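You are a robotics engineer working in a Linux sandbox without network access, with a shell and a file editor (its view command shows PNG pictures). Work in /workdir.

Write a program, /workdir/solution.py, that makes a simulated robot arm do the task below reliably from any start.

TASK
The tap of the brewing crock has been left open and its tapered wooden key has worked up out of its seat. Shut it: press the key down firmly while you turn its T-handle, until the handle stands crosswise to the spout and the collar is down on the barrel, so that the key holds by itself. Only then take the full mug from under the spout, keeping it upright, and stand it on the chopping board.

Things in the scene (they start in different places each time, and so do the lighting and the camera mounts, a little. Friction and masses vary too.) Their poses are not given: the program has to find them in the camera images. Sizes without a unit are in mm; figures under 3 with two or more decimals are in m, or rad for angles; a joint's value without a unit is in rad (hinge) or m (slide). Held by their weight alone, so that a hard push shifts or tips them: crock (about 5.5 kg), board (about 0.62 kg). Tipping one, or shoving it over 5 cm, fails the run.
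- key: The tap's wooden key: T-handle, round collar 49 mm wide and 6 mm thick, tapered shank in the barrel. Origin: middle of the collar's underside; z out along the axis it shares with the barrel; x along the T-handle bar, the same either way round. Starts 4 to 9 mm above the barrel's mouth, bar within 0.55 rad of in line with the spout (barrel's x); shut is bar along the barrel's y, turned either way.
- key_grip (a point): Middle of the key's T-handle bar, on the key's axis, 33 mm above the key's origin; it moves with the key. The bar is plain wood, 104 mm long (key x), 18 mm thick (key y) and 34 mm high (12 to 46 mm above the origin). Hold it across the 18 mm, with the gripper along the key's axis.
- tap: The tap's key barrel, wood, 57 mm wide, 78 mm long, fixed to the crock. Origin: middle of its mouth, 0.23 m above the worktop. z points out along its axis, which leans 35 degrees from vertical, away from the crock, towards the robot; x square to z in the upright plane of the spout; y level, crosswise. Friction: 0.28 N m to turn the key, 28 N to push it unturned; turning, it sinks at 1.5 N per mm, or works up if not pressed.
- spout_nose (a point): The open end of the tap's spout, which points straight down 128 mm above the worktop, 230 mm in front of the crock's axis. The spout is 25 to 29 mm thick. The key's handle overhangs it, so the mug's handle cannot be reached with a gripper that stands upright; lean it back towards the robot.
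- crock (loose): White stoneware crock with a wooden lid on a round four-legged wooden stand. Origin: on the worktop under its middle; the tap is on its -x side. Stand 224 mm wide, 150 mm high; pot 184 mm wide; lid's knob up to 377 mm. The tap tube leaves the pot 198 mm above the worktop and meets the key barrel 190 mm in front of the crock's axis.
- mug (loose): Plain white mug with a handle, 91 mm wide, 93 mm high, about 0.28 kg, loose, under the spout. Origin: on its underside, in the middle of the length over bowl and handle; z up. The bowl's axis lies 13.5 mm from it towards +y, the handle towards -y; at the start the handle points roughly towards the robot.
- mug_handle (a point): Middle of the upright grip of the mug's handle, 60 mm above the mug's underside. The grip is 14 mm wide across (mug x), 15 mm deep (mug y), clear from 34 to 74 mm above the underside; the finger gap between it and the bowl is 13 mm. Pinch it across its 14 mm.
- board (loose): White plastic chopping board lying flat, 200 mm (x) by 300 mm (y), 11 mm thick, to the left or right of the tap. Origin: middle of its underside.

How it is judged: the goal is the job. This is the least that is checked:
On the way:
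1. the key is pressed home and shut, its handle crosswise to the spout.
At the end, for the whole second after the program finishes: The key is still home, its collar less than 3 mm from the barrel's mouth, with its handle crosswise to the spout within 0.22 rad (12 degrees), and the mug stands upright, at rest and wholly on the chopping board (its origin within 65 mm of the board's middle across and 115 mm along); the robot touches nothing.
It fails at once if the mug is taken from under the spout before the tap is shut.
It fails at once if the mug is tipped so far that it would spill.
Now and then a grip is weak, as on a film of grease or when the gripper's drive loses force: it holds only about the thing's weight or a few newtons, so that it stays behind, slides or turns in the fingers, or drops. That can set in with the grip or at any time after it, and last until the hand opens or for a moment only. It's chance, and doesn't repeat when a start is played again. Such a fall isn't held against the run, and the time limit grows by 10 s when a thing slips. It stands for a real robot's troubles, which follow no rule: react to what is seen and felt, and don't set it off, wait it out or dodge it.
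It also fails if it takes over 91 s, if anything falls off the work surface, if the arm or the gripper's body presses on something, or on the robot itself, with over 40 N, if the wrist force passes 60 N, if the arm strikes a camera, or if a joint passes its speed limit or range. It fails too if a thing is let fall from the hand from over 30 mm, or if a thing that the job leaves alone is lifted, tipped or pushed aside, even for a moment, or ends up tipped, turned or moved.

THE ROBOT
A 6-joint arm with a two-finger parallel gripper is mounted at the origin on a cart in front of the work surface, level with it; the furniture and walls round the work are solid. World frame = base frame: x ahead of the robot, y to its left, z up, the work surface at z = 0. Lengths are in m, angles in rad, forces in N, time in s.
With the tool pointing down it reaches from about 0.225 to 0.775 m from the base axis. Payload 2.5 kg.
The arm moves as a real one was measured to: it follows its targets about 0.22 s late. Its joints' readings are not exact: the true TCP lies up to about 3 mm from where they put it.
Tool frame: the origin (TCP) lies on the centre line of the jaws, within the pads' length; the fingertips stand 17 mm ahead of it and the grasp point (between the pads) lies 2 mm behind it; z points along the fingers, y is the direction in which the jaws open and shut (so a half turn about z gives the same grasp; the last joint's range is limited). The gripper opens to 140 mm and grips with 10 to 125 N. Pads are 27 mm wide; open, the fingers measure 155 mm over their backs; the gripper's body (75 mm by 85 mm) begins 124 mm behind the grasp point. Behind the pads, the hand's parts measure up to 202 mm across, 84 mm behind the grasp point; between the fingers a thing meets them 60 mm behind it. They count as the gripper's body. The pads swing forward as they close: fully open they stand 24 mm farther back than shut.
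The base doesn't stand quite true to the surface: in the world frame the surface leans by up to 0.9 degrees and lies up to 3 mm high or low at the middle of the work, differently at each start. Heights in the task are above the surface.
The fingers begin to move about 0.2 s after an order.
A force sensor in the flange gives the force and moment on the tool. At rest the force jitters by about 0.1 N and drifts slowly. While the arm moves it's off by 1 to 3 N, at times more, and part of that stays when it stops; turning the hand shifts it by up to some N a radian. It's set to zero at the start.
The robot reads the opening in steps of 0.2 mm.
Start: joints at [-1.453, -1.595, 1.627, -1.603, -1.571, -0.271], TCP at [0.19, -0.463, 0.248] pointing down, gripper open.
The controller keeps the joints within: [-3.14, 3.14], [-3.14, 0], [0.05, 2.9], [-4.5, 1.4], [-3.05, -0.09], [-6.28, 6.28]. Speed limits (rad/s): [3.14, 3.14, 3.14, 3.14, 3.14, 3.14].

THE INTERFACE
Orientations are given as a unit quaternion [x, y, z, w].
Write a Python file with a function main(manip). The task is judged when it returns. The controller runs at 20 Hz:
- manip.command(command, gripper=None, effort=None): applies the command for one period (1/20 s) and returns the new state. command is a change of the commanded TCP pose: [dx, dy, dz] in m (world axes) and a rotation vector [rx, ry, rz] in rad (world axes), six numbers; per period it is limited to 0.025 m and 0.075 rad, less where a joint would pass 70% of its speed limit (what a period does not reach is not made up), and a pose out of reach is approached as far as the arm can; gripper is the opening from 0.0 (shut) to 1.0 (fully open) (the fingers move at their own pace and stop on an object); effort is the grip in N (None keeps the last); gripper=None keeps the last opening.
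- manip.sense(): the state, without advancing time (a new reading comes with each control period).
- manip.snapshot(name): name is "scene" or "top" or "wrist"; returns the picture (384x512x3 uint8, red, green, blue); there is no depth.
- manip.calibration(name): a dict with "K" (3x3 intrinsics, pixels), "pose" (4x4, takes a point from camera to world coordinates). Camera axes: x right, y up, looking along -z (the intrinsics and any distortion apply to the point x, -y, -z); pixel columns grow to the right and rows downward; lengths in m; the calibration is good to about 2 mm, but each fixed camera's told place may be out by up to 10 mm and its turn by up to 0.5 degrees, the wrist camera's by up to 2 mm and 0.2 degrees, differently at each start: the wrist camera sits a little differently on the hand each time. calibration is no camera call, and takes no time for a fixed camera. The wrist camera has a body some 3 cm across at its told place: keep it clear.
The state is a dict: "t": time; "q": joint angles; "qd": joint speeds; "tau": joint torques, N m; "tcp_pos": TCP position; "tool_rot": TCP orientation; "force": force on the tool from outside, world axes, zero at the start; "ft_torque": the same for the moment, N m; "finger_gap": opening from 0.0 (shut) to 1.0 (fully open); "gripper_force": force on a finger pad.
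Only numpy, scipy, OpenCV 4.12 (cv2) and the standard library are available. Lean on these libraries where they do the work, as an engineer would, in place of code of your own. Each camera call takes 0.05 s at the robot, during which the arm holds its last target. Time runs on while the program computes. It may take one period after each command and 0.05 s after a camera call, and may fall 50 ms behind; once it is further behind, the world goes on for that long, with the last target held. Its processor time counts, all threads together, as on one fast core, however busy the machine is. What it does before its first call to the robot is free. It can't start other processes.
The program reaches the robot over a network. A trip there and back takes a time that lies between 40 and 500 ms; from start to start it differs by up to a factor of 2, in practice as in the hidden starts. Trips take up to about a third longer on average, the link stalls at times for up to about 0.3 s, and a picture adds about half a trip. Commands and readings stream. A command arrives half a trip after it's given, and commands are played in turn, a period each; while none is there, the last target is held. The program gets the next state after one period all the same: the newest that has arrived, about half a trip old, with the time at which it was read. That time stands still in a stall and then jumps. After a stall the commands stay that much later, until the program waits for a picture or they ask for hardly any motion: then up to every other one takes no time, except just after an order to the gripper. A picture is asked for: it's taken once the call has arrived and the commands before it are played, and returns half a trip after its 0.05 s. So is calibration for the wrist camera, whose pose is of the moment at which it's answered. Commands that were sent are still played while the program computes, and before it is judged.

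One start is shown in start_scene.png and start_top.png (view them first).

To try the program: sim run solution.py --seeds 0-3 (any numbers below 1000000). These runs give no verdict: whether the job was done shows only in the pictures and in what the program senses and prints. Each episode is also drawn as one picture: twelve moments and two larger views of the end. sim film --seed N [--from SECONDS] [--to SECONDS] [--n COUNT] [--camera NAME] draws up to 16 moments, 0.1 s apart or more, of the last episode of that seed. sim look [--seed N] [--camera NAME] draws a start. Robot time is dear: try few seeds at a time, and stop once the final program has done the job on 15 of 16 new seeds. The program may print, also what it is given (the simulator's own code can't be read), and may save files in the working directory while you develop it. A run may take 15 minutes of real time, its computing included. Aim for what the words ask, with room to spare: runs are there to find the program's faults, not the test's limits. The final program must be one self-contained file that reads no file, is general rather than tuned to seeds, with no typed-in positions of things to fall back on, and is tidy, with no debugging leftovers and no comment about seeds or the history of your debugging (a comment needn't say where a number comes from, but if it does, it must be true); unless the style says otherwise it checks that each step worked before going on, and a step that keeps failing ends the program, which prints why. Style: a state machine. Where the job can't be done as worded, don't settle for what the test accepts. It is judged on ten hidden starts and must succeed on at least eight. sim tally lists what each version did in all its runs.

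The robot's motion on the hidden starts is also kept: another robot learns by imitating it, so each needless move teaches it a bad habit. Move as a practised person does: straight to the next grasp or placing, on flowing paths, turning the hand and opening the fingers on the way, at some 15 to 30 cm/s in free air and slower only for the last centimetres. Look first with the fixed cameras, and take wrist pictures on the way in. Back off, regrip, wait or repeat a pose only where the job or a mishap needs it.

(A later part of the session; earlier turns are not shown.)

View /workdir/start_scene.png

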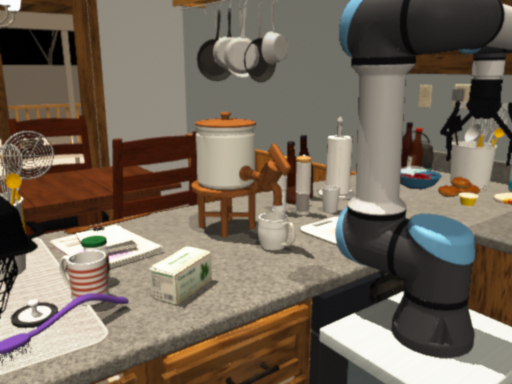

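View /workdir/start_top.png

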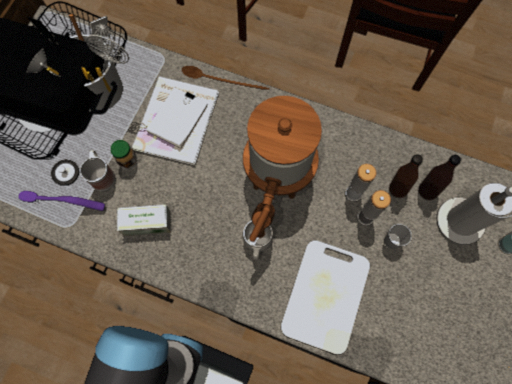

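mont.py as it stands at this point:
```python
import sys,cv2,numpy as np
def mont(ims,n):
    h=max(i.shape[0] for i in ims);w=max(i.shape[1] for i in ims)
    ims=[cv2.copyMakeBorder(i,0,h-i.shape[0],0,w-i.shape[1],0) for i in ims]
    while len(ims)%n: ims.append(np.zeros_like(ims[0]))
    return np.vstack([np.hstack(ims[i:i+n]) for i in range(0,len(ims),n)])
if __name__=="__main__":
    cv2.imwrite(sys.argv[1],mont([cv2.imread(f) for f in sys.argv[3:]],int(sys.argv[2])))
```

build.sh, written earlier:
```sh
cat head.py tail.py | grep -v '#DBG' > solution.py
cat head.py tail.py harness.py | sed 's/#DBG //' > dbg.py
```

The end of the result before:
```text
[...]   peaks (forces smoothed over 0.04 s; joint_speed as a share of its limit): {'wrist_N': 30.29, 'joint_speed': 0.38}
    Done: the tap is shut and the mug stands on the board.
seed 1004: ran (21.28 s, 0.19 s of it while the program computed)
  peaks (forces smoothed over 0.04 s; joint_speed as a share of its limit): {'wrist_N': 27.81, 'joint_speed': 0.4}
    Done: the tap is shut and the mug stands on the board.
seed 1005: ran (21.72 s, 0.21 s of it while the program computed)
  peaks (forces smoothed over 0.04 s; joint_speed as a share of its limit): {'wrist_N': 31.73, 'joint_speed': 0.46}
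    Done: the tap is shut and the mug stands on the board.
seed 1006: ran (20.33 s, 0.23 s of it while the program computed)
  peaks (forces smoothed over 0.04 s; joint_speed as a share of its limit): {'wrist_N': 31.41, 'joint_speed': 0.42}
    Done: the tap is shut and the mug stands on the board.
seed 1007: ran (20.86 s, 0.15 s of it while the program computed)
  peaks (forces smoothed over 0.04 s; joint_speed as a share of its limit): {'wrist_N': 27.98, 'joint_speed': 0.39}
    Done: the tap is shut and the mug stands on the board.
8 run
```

```bash
cd /workdir; sim run solution.py --seeds 1008-1015 | tee f2.txt | grep -v "drawn\| s  \|printed"
python3 - <<'E'
import re,cv2
from mont import mont
fs=re.findall(r'picture: (\S+)',open('f1.txt').read()+open('f2.txt').read())
ims=[]
for f in fs:
    im=cv2.imread(f)[675:]; ims.append(cv2.resize(im[:,150:1100],None,fx=.68,fy=.68,interpolation=cv2.INTER_AREA))
cv2.imwrite('m.png',mont(ims,3))
E
grep -c check_mug f1.txt f2.txt; sim tally
```

View /workdir/m.png

```text
seed 1008: ran (20.08 s, 0.17 s of it while the program computed)
  peaks (forces smoothed over 0.04 s; joint_speed as a share of its limit): {'wrist_N': 35.18, 'joint_speed': 0.33}
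    Done: the tap is shut and the mug stands on the board.
seed 1009: ran (20.82 s, 0.25 s of it while the program computed)
  peaks (forces smoothed over 0.04 s; joint_speed as a share of its limit): {'wrist_N': 28.72, 'joint_speed': 0.44}
    Done: the tap is shut and the mug stands on the board.
seed 1010: ran (21.67 s, 0.25 s of it while the program computed)
  peaks (forces smoothed over 0.04 s; joint_speed as a share of its limit): {'wrist_N': 30.09, 'joint_speed': 0.5}
    Done: the tap is shut and the mug stands on the board.
seed 1011: ran (26.49 s, 0.32 s of it while the program computed)
  peaks (forces smoothed over 0.04 s; joint_speed as a share of its limit): {'wrist_N': 29.6, 'joint_speed': 0.42}
             the mug slipped in the fingers
             the mug is not on the board yet
    Done: the tap is shut and the mug stands on the board.
seed 1012: ran (22.11 s, 0.23 s of it while the program computed)
  peaks (forces smoothed over 0.04 s; joint_speed as a share of its limit): {'wrist_N': 32.96, 'joint_speed': 0.35}
    Done: the tap is shut and the mug stands on the board.
seed 1013: ran (20.99 s, 0.17 s of it while the program computed)
  peaks (forces smoothed over 0.04 s; joint_speed as a share of its limit): {'wrist_N': 31.76, 'joint_speed': 0.38}
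    Done: the tap is shut and the mug stands on the board.
seed 1014: ran (21.24 s, 0.23 s of it while the program computed)
  peaks (forces smoothed over 0.04 s; joint_speed as a share of its limit): {'wrist_N': 31.44, 'joint_speed': 0.4}
    Done: the tap is shut and the mug stands on the board.
seed 1015: ran (22.71 s, 0.22 s of it while the program computed)
  peaks (forces smoothed over 0.04 s; joint_speed as a share of its limit): {'wrist_N': 32.12, 'joint_speed': 0.48}
    Done: the tap is shut and the mug stands on the board.
8 run
f1.txt:8
f2.txt:9
version 1, probe.py: 2 runs, on seeds 0-1; peak wrist force 0 N, highest fall 0 mm, largest shift of a thing to be left alone 6 mm
version 2, probe.py: 3 runs, on seeds 0-2; peak wrist force 1 N, highest fall 0 mm, largest shift of a thing to be left alone 7 mm
version 3, dbg.py: 2 runs, on seeds 0-1; peak wrist force 66 N, highest fall 0 mm, largest shift of a thing to be left alone 7 mm
version 4, dbg.py: 3 runs, on seeds 0,2-3; peak wrist force 29 N, highest fall 0 mm, largest shift of a thing to be left alone 17 mm
version 5, dbg.py: 6 runs, on seeds 4-9; peak wrist force 32 N, highest fall 0 mm, largest shift of a thing to be left alone 17 mm
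version 6, dbg_fault.py: 3 runs, on seeds 10-12; peak wrist force 32 N, highest fall 0 mm, largest shift of a thing to be left alone 12 mm
version 7, dbg_fault.py: 3 runs, on seeds 11,13-14; peak wrist force 29 N, highest fall 0 mm, largest shift of a thing to be left alone 17 mm
version 8, dbg_fault.py: 3 runs, on seeds 14-16; peak wrist force 31 N, highest fall 12 mm, largest shift of a thing to be left alone 17 mm
version 9, dbg.py: 3 runs, on seeds 205,218-219; peak wrist force 30 N, highest fall 0 mm, largest shift of a thing to be left alone 7 mm
version 10, solution.py as it stands: 16 runs, on seeds 1000-1015; peak wrist force 35 N, highest fall 0 mm, largest shift of a thing to be left alone 17 mm
```

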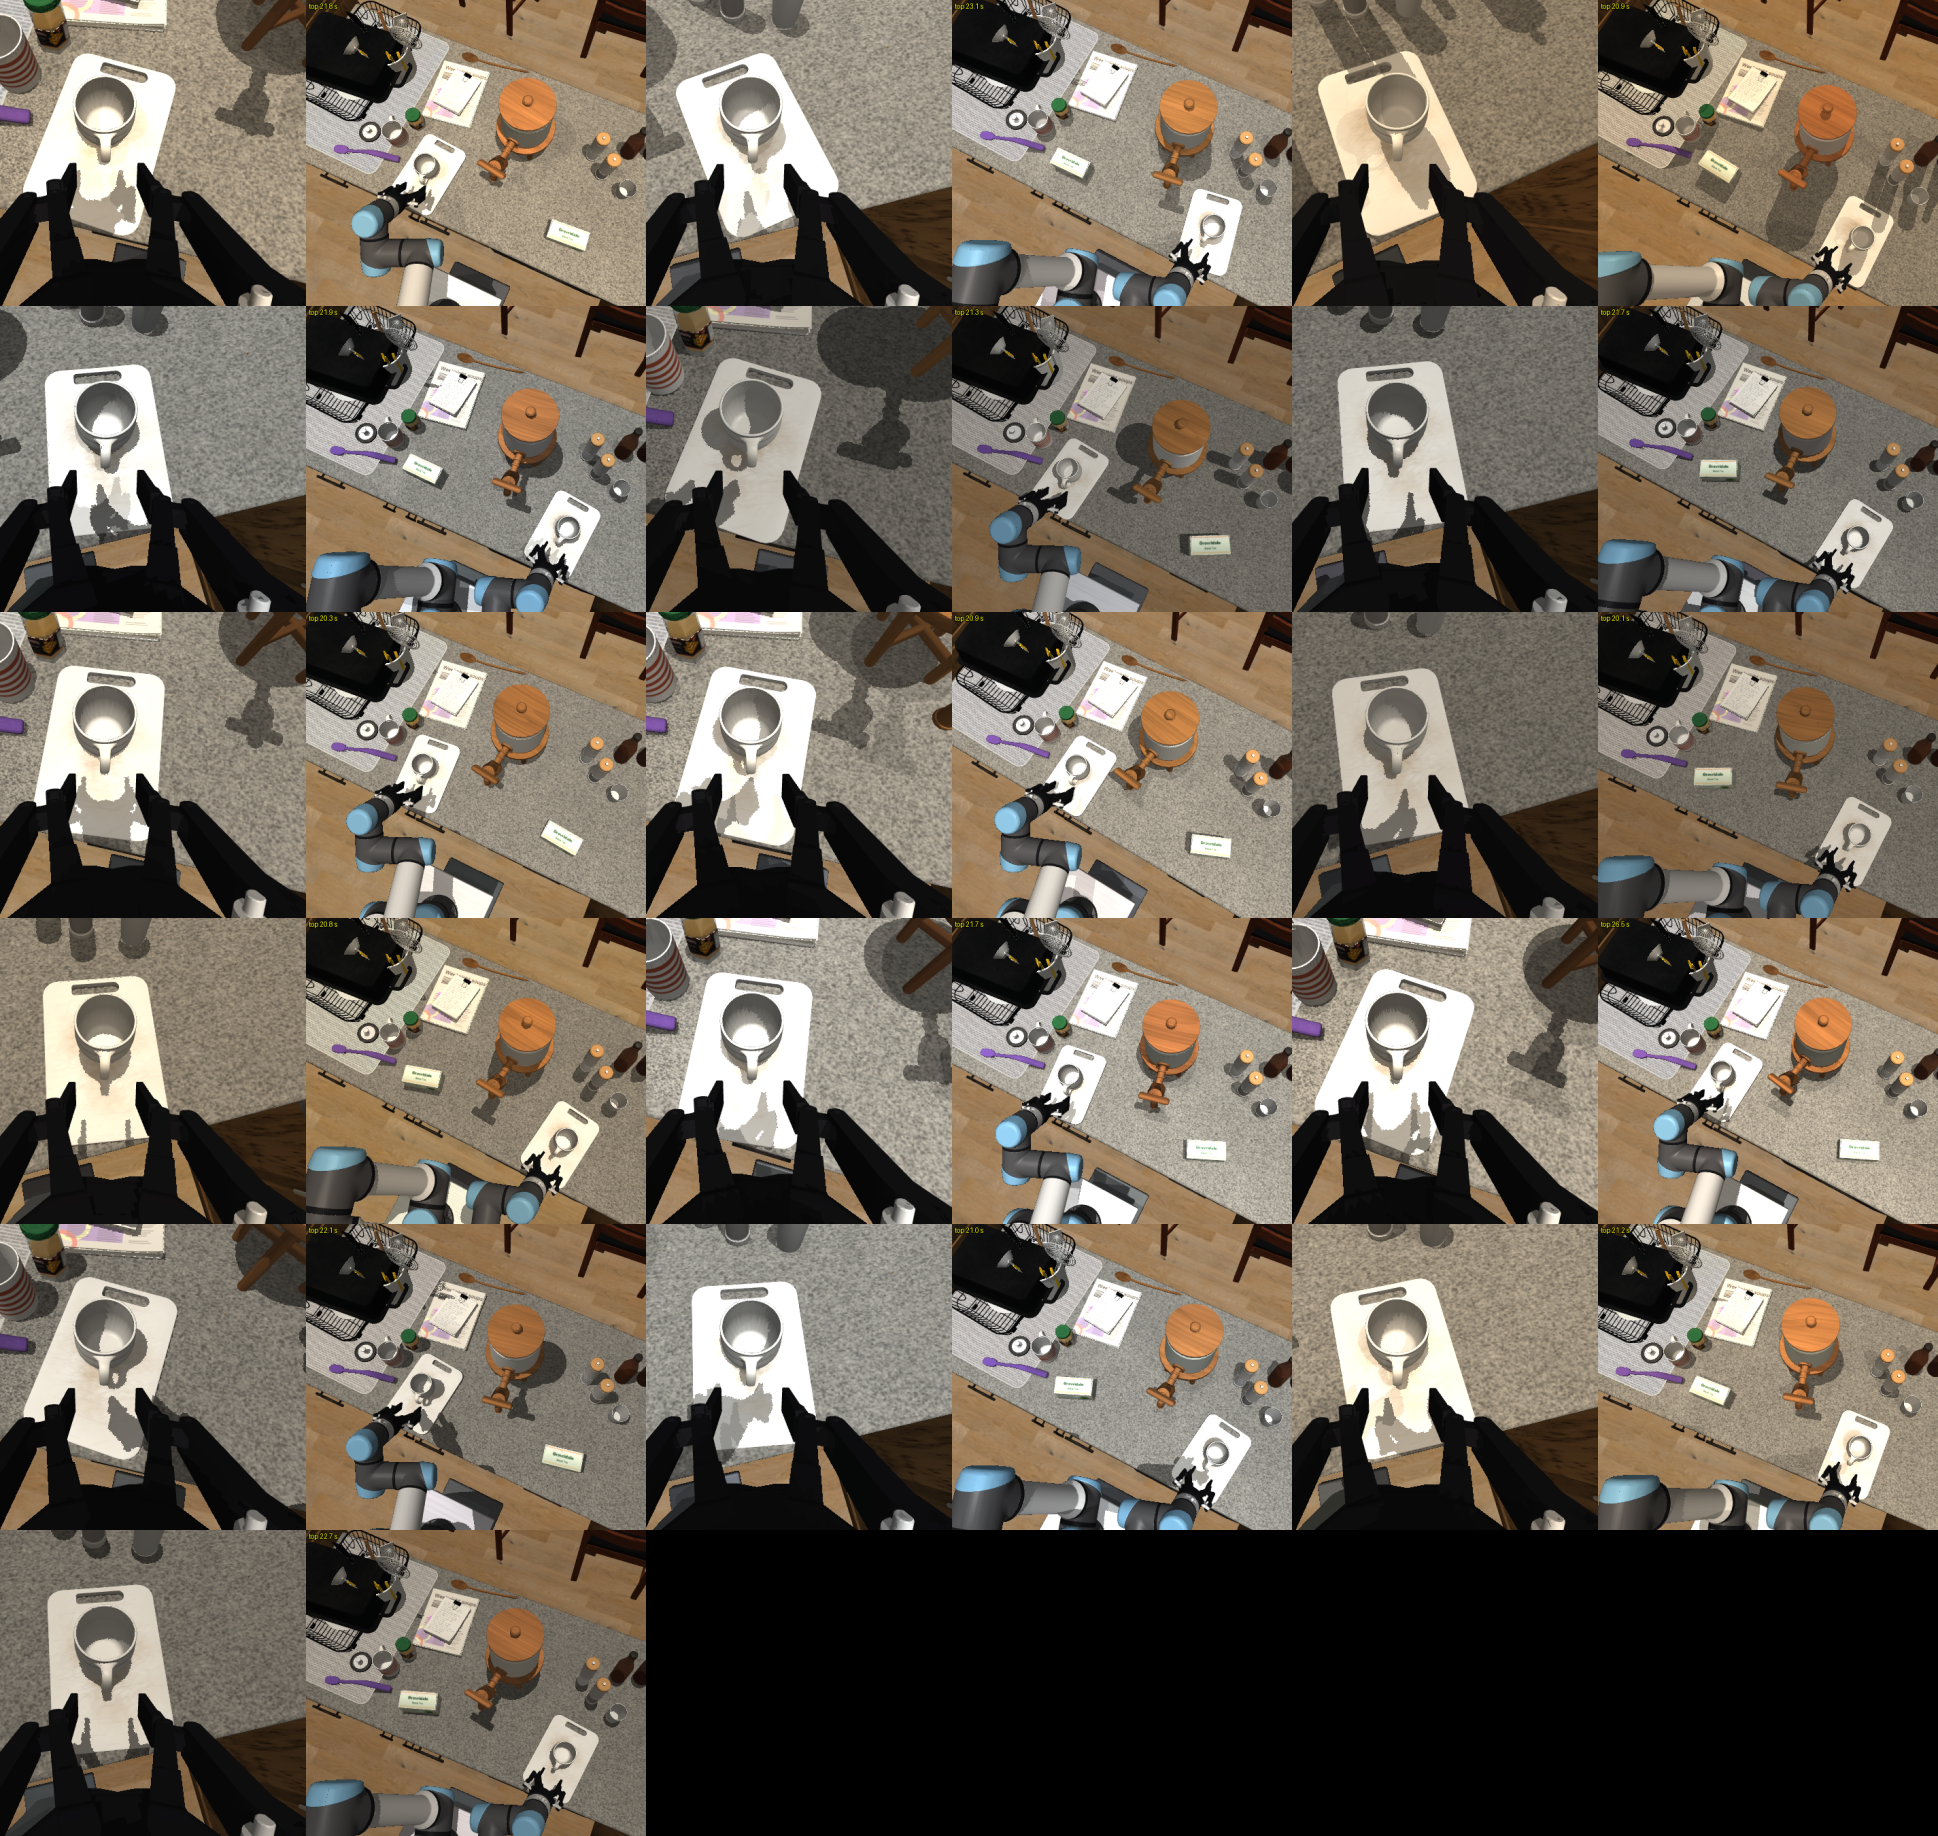

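```bash
cd /workdir; for s in 3 14 1000 1001 1002 1003 1004 1005; do sim film --seed $s --from 0 --to 20 --n 2 --camera top; done > fl.txt; cat fl.txt; python3 - <<'E'
import cv2,re,numpy as np
from mont import mont
ims=[]
for f in re.findall(r'picture: (\S+)',open('fl.txt').read()):
    im=cv2.imread(f);print(im.shape);h,w=im.shape[:2];w=h*4//3;a,b=im[:,:w],im[:,w:2*w]
    d=cv2.absdiff(a,b).max(2);o=(a*.6).astype(np.uint8);o[d>25]=(0,0,255);ims.append(cv2.resize(o,(640,480)))
cv2.imwrite('m.png',mont(ims,3))
E
```

View /workdir/m.png

```text
picture: /workdir/pics/part_1_3.png
picture: /workdir/pics/part_2_14.png
picture: /workdir/pics/part_3_1000.png
picture: /workdir/pics/part_4_1001.png
picture: /workdir/pics/part_5_1002.png
picture: /workdir/pics/part_6_1003.png
picture: /workdir/pics/part_7_1004.png
picture: /workdir/pics/part_8_1005.png
(450, 1200, 3)
(450, 1200, 3)
(450, 1200, 3)
(450, 1200, 3)
(450, 1200, 3)
(450, 1200, 3)
(450, 1200, 3)
(450, 1200, 3)
```

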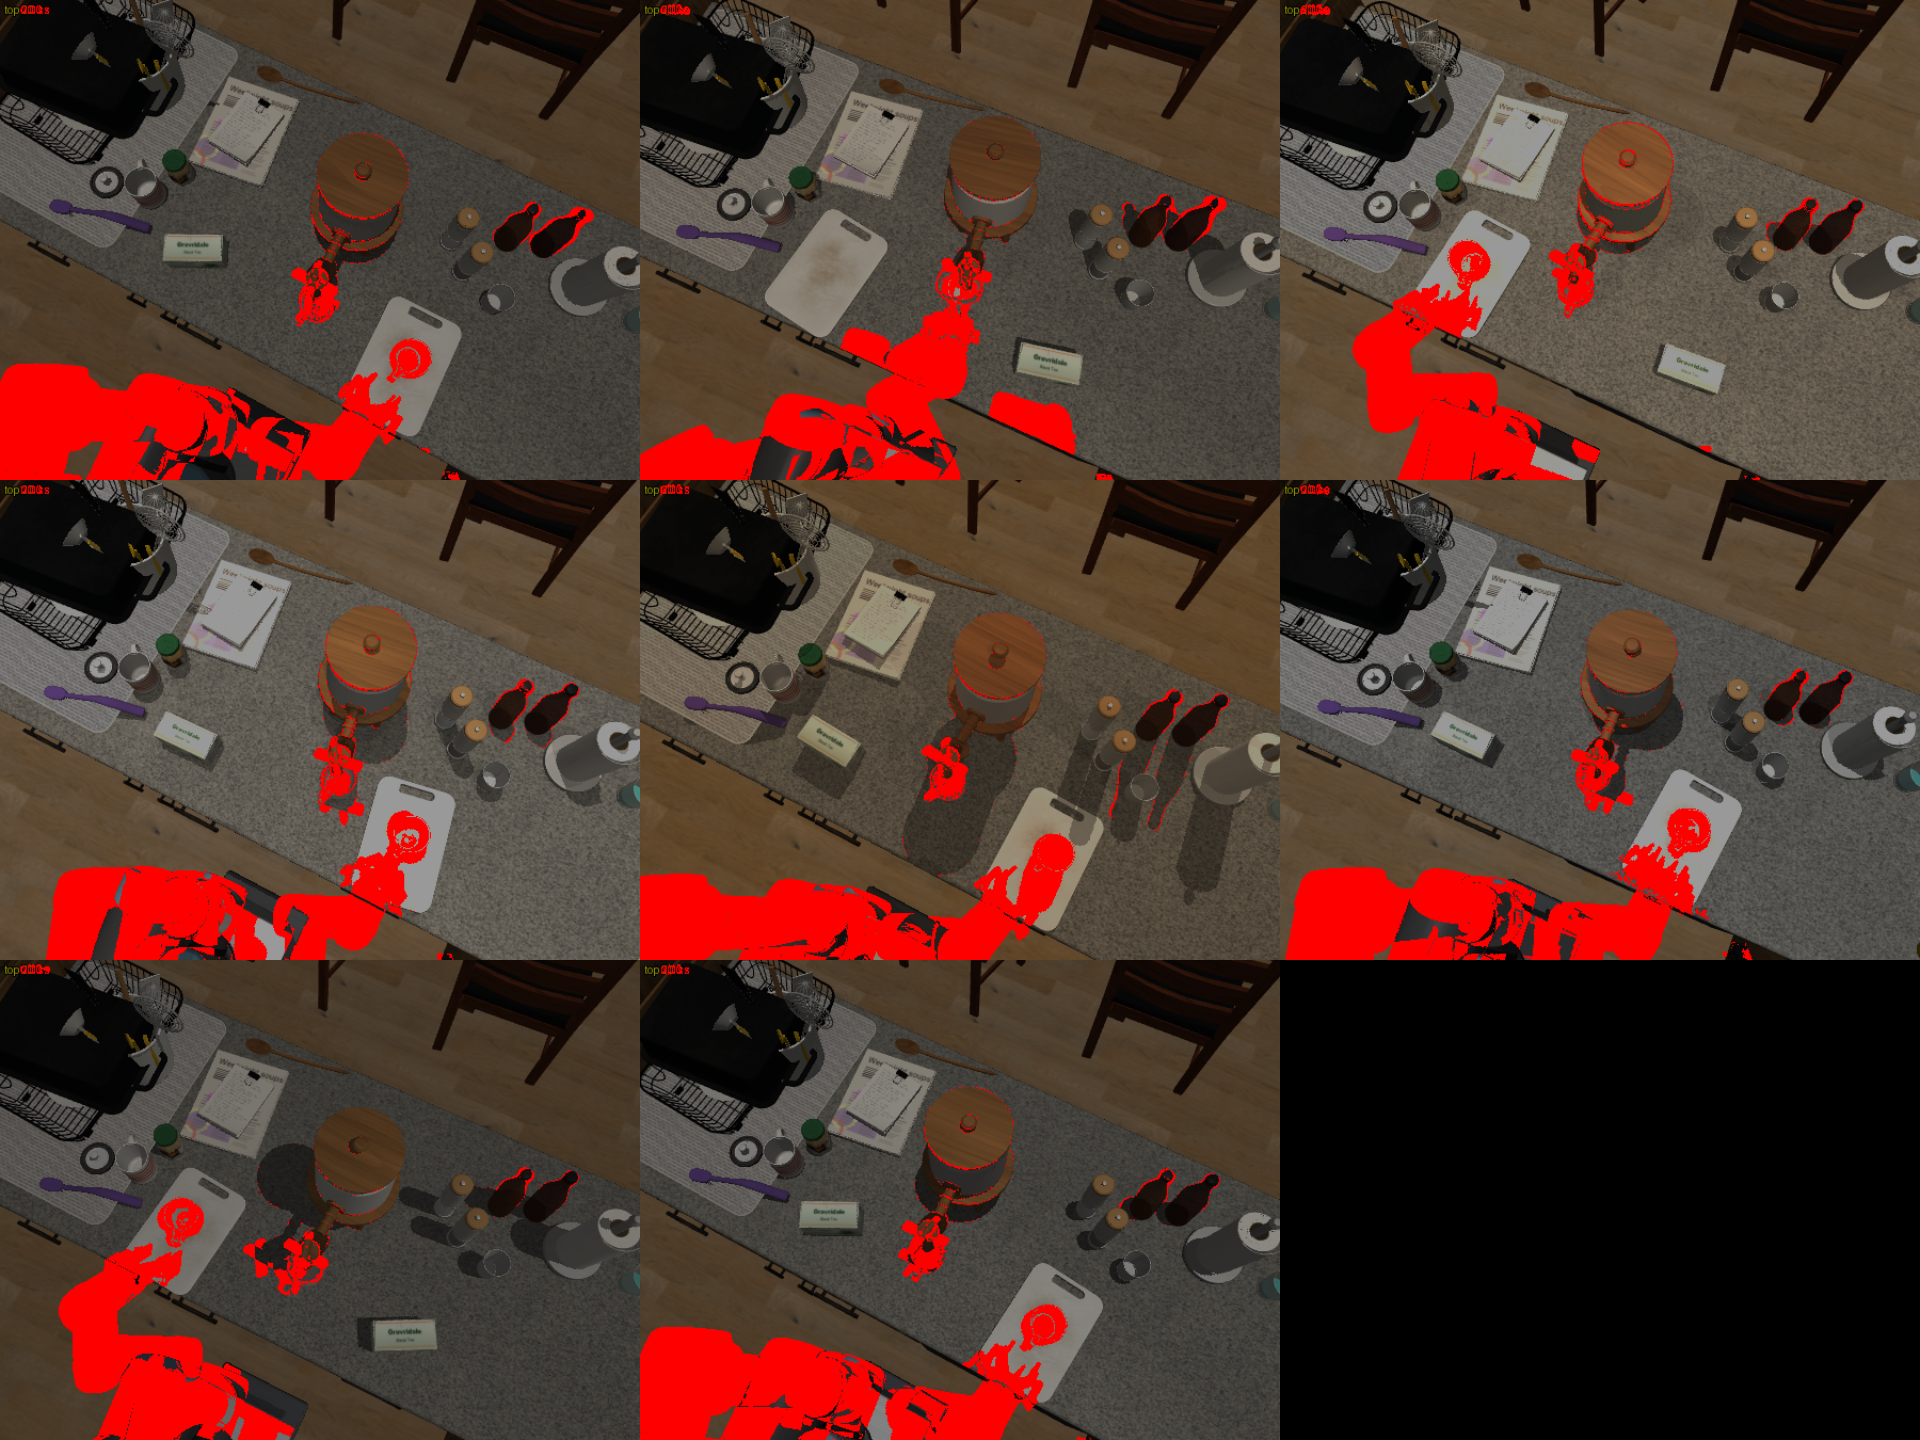

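```bash
cd /workdir; python3 - <<'E'
import subprocess,re,cv2,numpy as np
def pair(s,a,b):
    f=re.findall(r'picture: (\S+)',subprocess.run(f'sim film --seed {s} --from {a} --to {b} --n 2 --camera top',shell=True,capture_output=True,text=True).stdout)[0]
    im=cv2.imread(f);d=cv2.absdiff(im[:,:600],im[:,600:]).max(2)>25
    return int(d[165:250,450:570].sum())
for s in (3,14): print(s,{(a,b):pair(s,a,b) for a,b in((0,.7),(.7,2),(2,4),(4,10),(10,20))})
E
python3 -m pyflakes solution.py 2>/dev/null; grep -nE "seed|DBG|open\(" solution.py; wc -l solution.py; sed -n '/^sim/!p' f2.txt | sed -n '/seed 1011/,/seed 1012/p'
```

```text
3 {(0, 0.7): 415, (0.7, 2): 675, (2, 4): 110, (4, 10): 85, (10, 20): 3}
14 {(0, 0.7): 436, (0.7, 2): 765, (2, 4): 173, (4, 10): 87, (10, 20): 11}
839 solution.py
seed 1011: ran (26.49 s, 0.32 s of it while the program computed)
  peaks (forces smoothed over 0.04 s; joint_speed as a share of its limit): {'wrist_N': 29.6, 'joint_speed': 0.42}
  printed:
      0.0 s  survey
      0.4 s  approach_key
      3.8 s  grip_key
      5.5 s  press_and_turn
      9.3 s  inspect_tap
     11.6 s  check_tap
     12.2 s  grip_mug
     14.3 s  lift_mug
     14.7 s  carry_mug
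             the mug slipped in the fingers
     16.1 s  catch_mug
     16.5 s  check_mug
             the mug is not on the board yet
     18.1 s  grip_mug
     20.0 s  lift_mug
     20.5 s  carry_mug
     21.6 s  set_mug_down
     23.4 s  check_mug
    Done: the tap is shut and the mug stands on the board.
seed 1012: ran (22.11 s, 0.23 s of it while the program computed)
seed 1011 drawn, picture: /workdir/pics/film_44_1011.png
seed 1012 drawn, picture: /workdir/pics/film_44_1012.png
```

```bash
cd /workdir; f=$(sim film --seed 1011 --from 15.2 --to 17.5 --n 12 --camera wrist | awk '{print $2}'); cp $f m.png; mkdir -p dev; mv base.py wood.py probe*.py t[0-9]*.py head.py tail.py harness.py fault* dbg*.py build.sh show.py pics.py mont.py X.pkl *.txt data dev/; ls
```

View /workdir/m.png

```text
dev
m.png
pics
solution.py
start_scene.png
start_top.png
```

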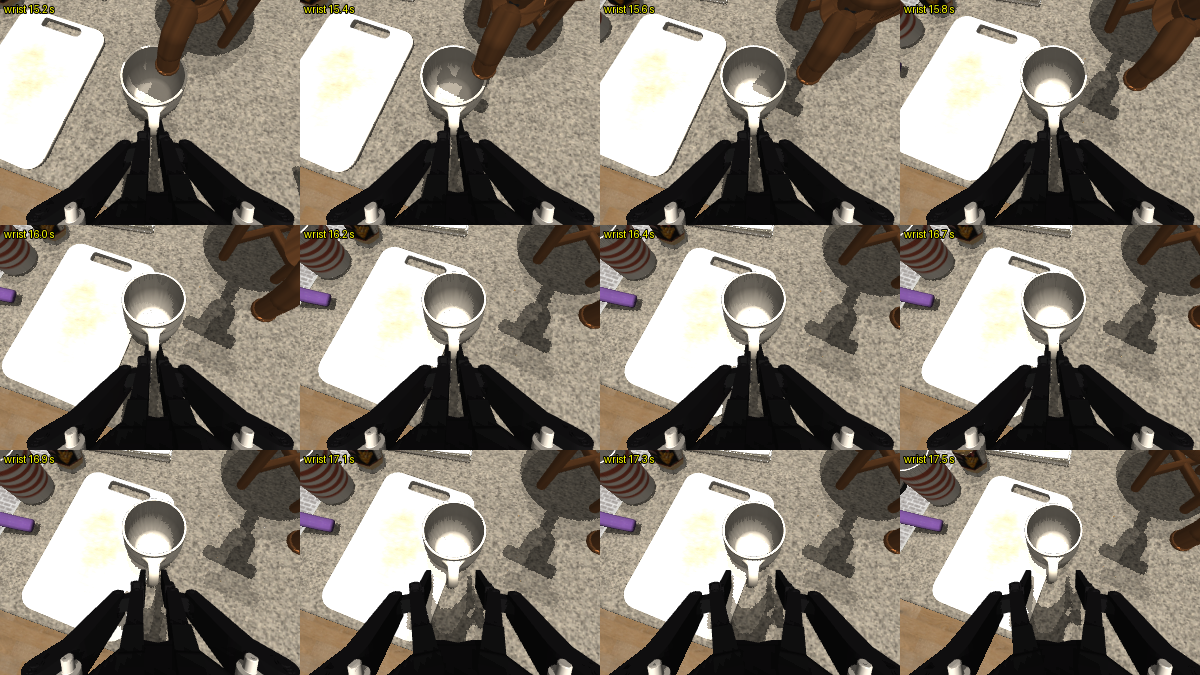

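```bash
cd /workdir; cat > dev/z.py <<'E'
import subprocess,re,cv2,numpy as np,sys
sys.path.insert(0,'dev');from mont import mont
ims=[]
for a,b in((14.5,15.5),(15.7,15.8),(15.9,16.0),(16.1,16.4)):
    f=re.findall(r'picture: (\S+)',subprocess.run(f'sim film --seed 1011 --from {a} --to {b} --n 2 --camera wrist',shell=True,capture_output=True,text=True).stdout)[0]
    im=cv2.imread(f)
    for o in(0,600):
        z=cv2.resize(im[70:310,o+190:o+430],None,fx=2,fy=2,interpolation=cv2.INTER_CUBIC);z[::40]=(0,0,255);ims.append(z)
cv2.imwrite('m.png',mont(ims,4))
E
python3 dev/z.py; mkdir -p data; sim run dev/dbg.py --seeds 1011
```

View /workdir/m.png

```text
seed 1011: ran (20.75 s, 0.23 s of it while the program computed)
  peaks (forces smoothed over 0.04 s; joint_speed as a share of its limit): {'wrist_N': 31.24, 'joint_speed': 0.42}
  printed:
      0.0 s  survey
      0.4 s  approach_key
       tap [ 0.5421  0.0432  0.2303 -0.1777 -0.3757  0.0054  0.0014 -0.002 ] [ 0.5295  0.0441  0.2305 -0.1784 -0.304   0.0071 -0.0001 -0.0061] 33.754662593069995 [0.4832 0.3046 0.0113] -1.1102230246251565e-15
      3.7 s  grip_key
      5.5 s  press_and_turn
      9.2 s  inspect_tap
     11.4 s  check_tap
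       key [ 0.5302  0.0443  0.231  -0.1764 -1.5601  0.0037  0.0001 -0.0016] 88.54556653657352
       cand [0.5052 0.0544 0.0009] rim 0.38 handle 0.78 at 0.32
     11.9 s  grip_mug
     14.0 s  lift_mug
     14.5 s  carry_mug
     16.6 s  set_mug_down
     17.5 s  check_mug
       cand [0.4854 0.3098 0.0119] rim 0.41 handle 0.50 at 0.34
       margin 0.09569776111250151
    Done: the tap is shut and the mug stands on the board.
    data/r_49194412.pkl
seed 1011 drawn, picture: /workdir/pics/film_45_1011.png
1 run
```

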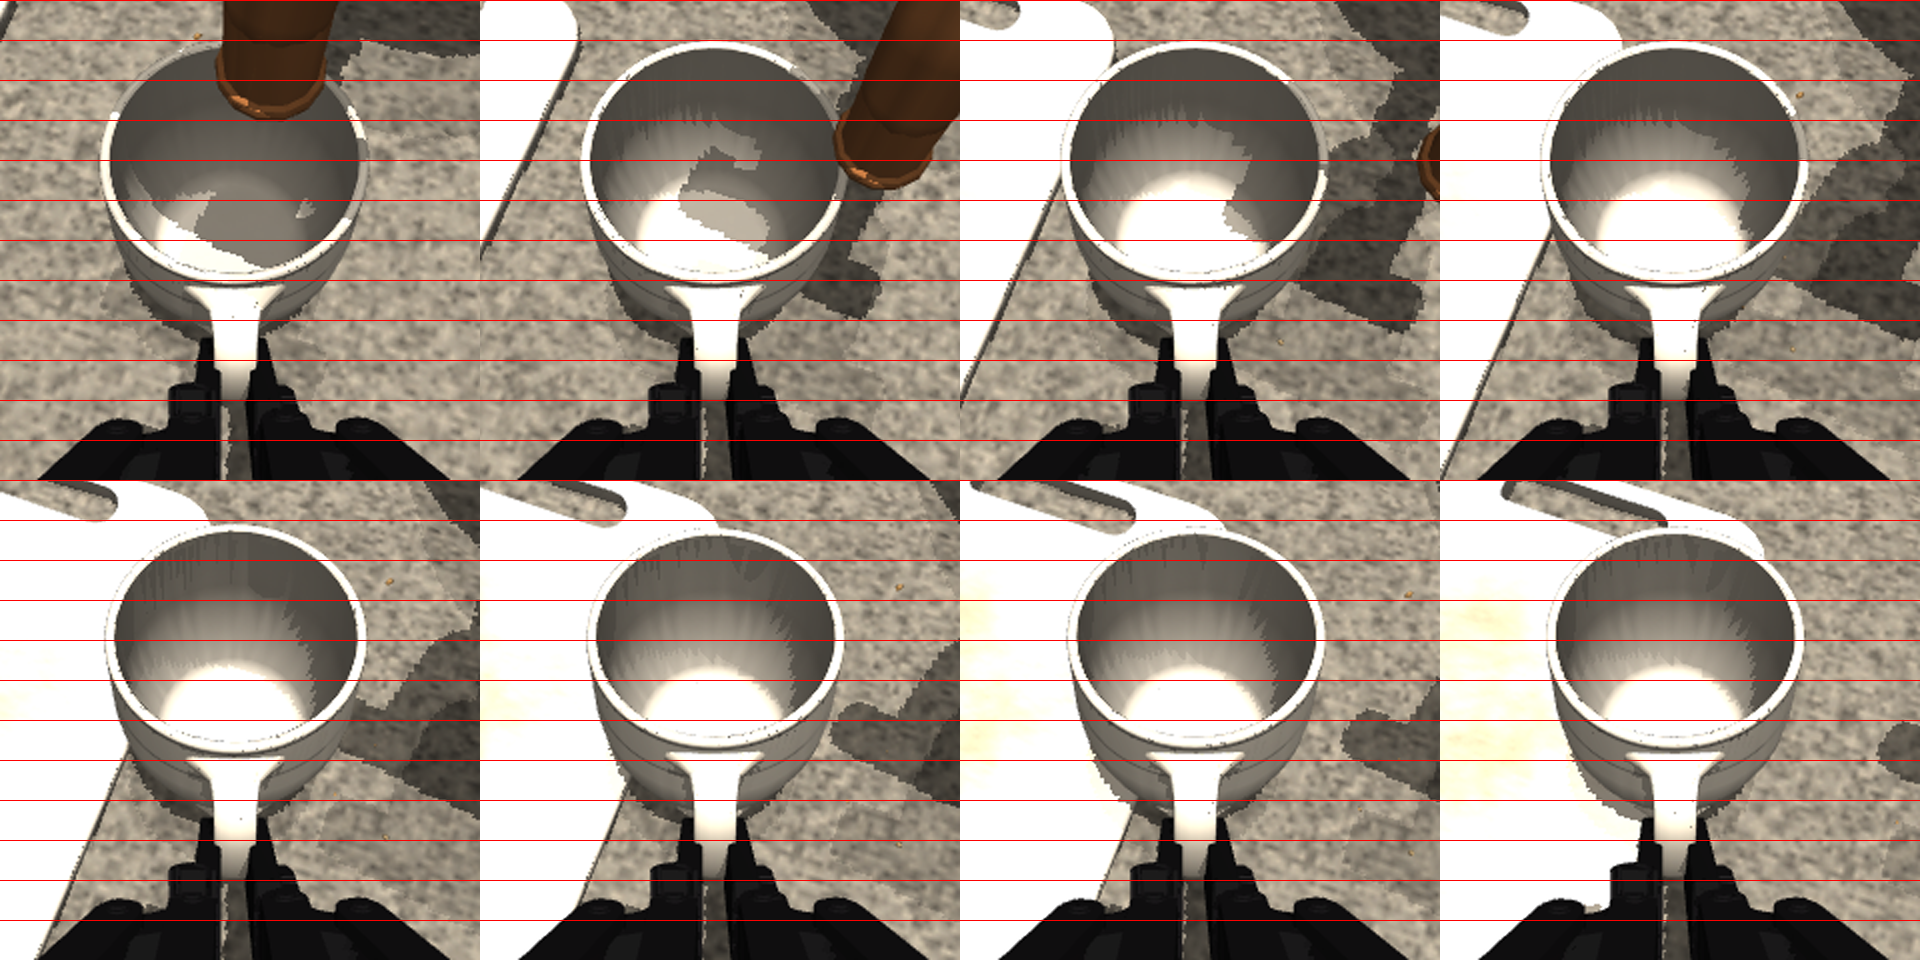

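```bash
cd /workdir; rm -rf data m.png __pycache__; sim tally | grep "as it stands"; ls
```

```text
version 10, solution.py as it stands: 16 runs, on seeds 1000-1015; peak wrist force 35 N, highest fall 0 mm, largest shift of a thing to be left alone 17 mm
dev
pics
solution.py
start_scene.png
start_top.png
```

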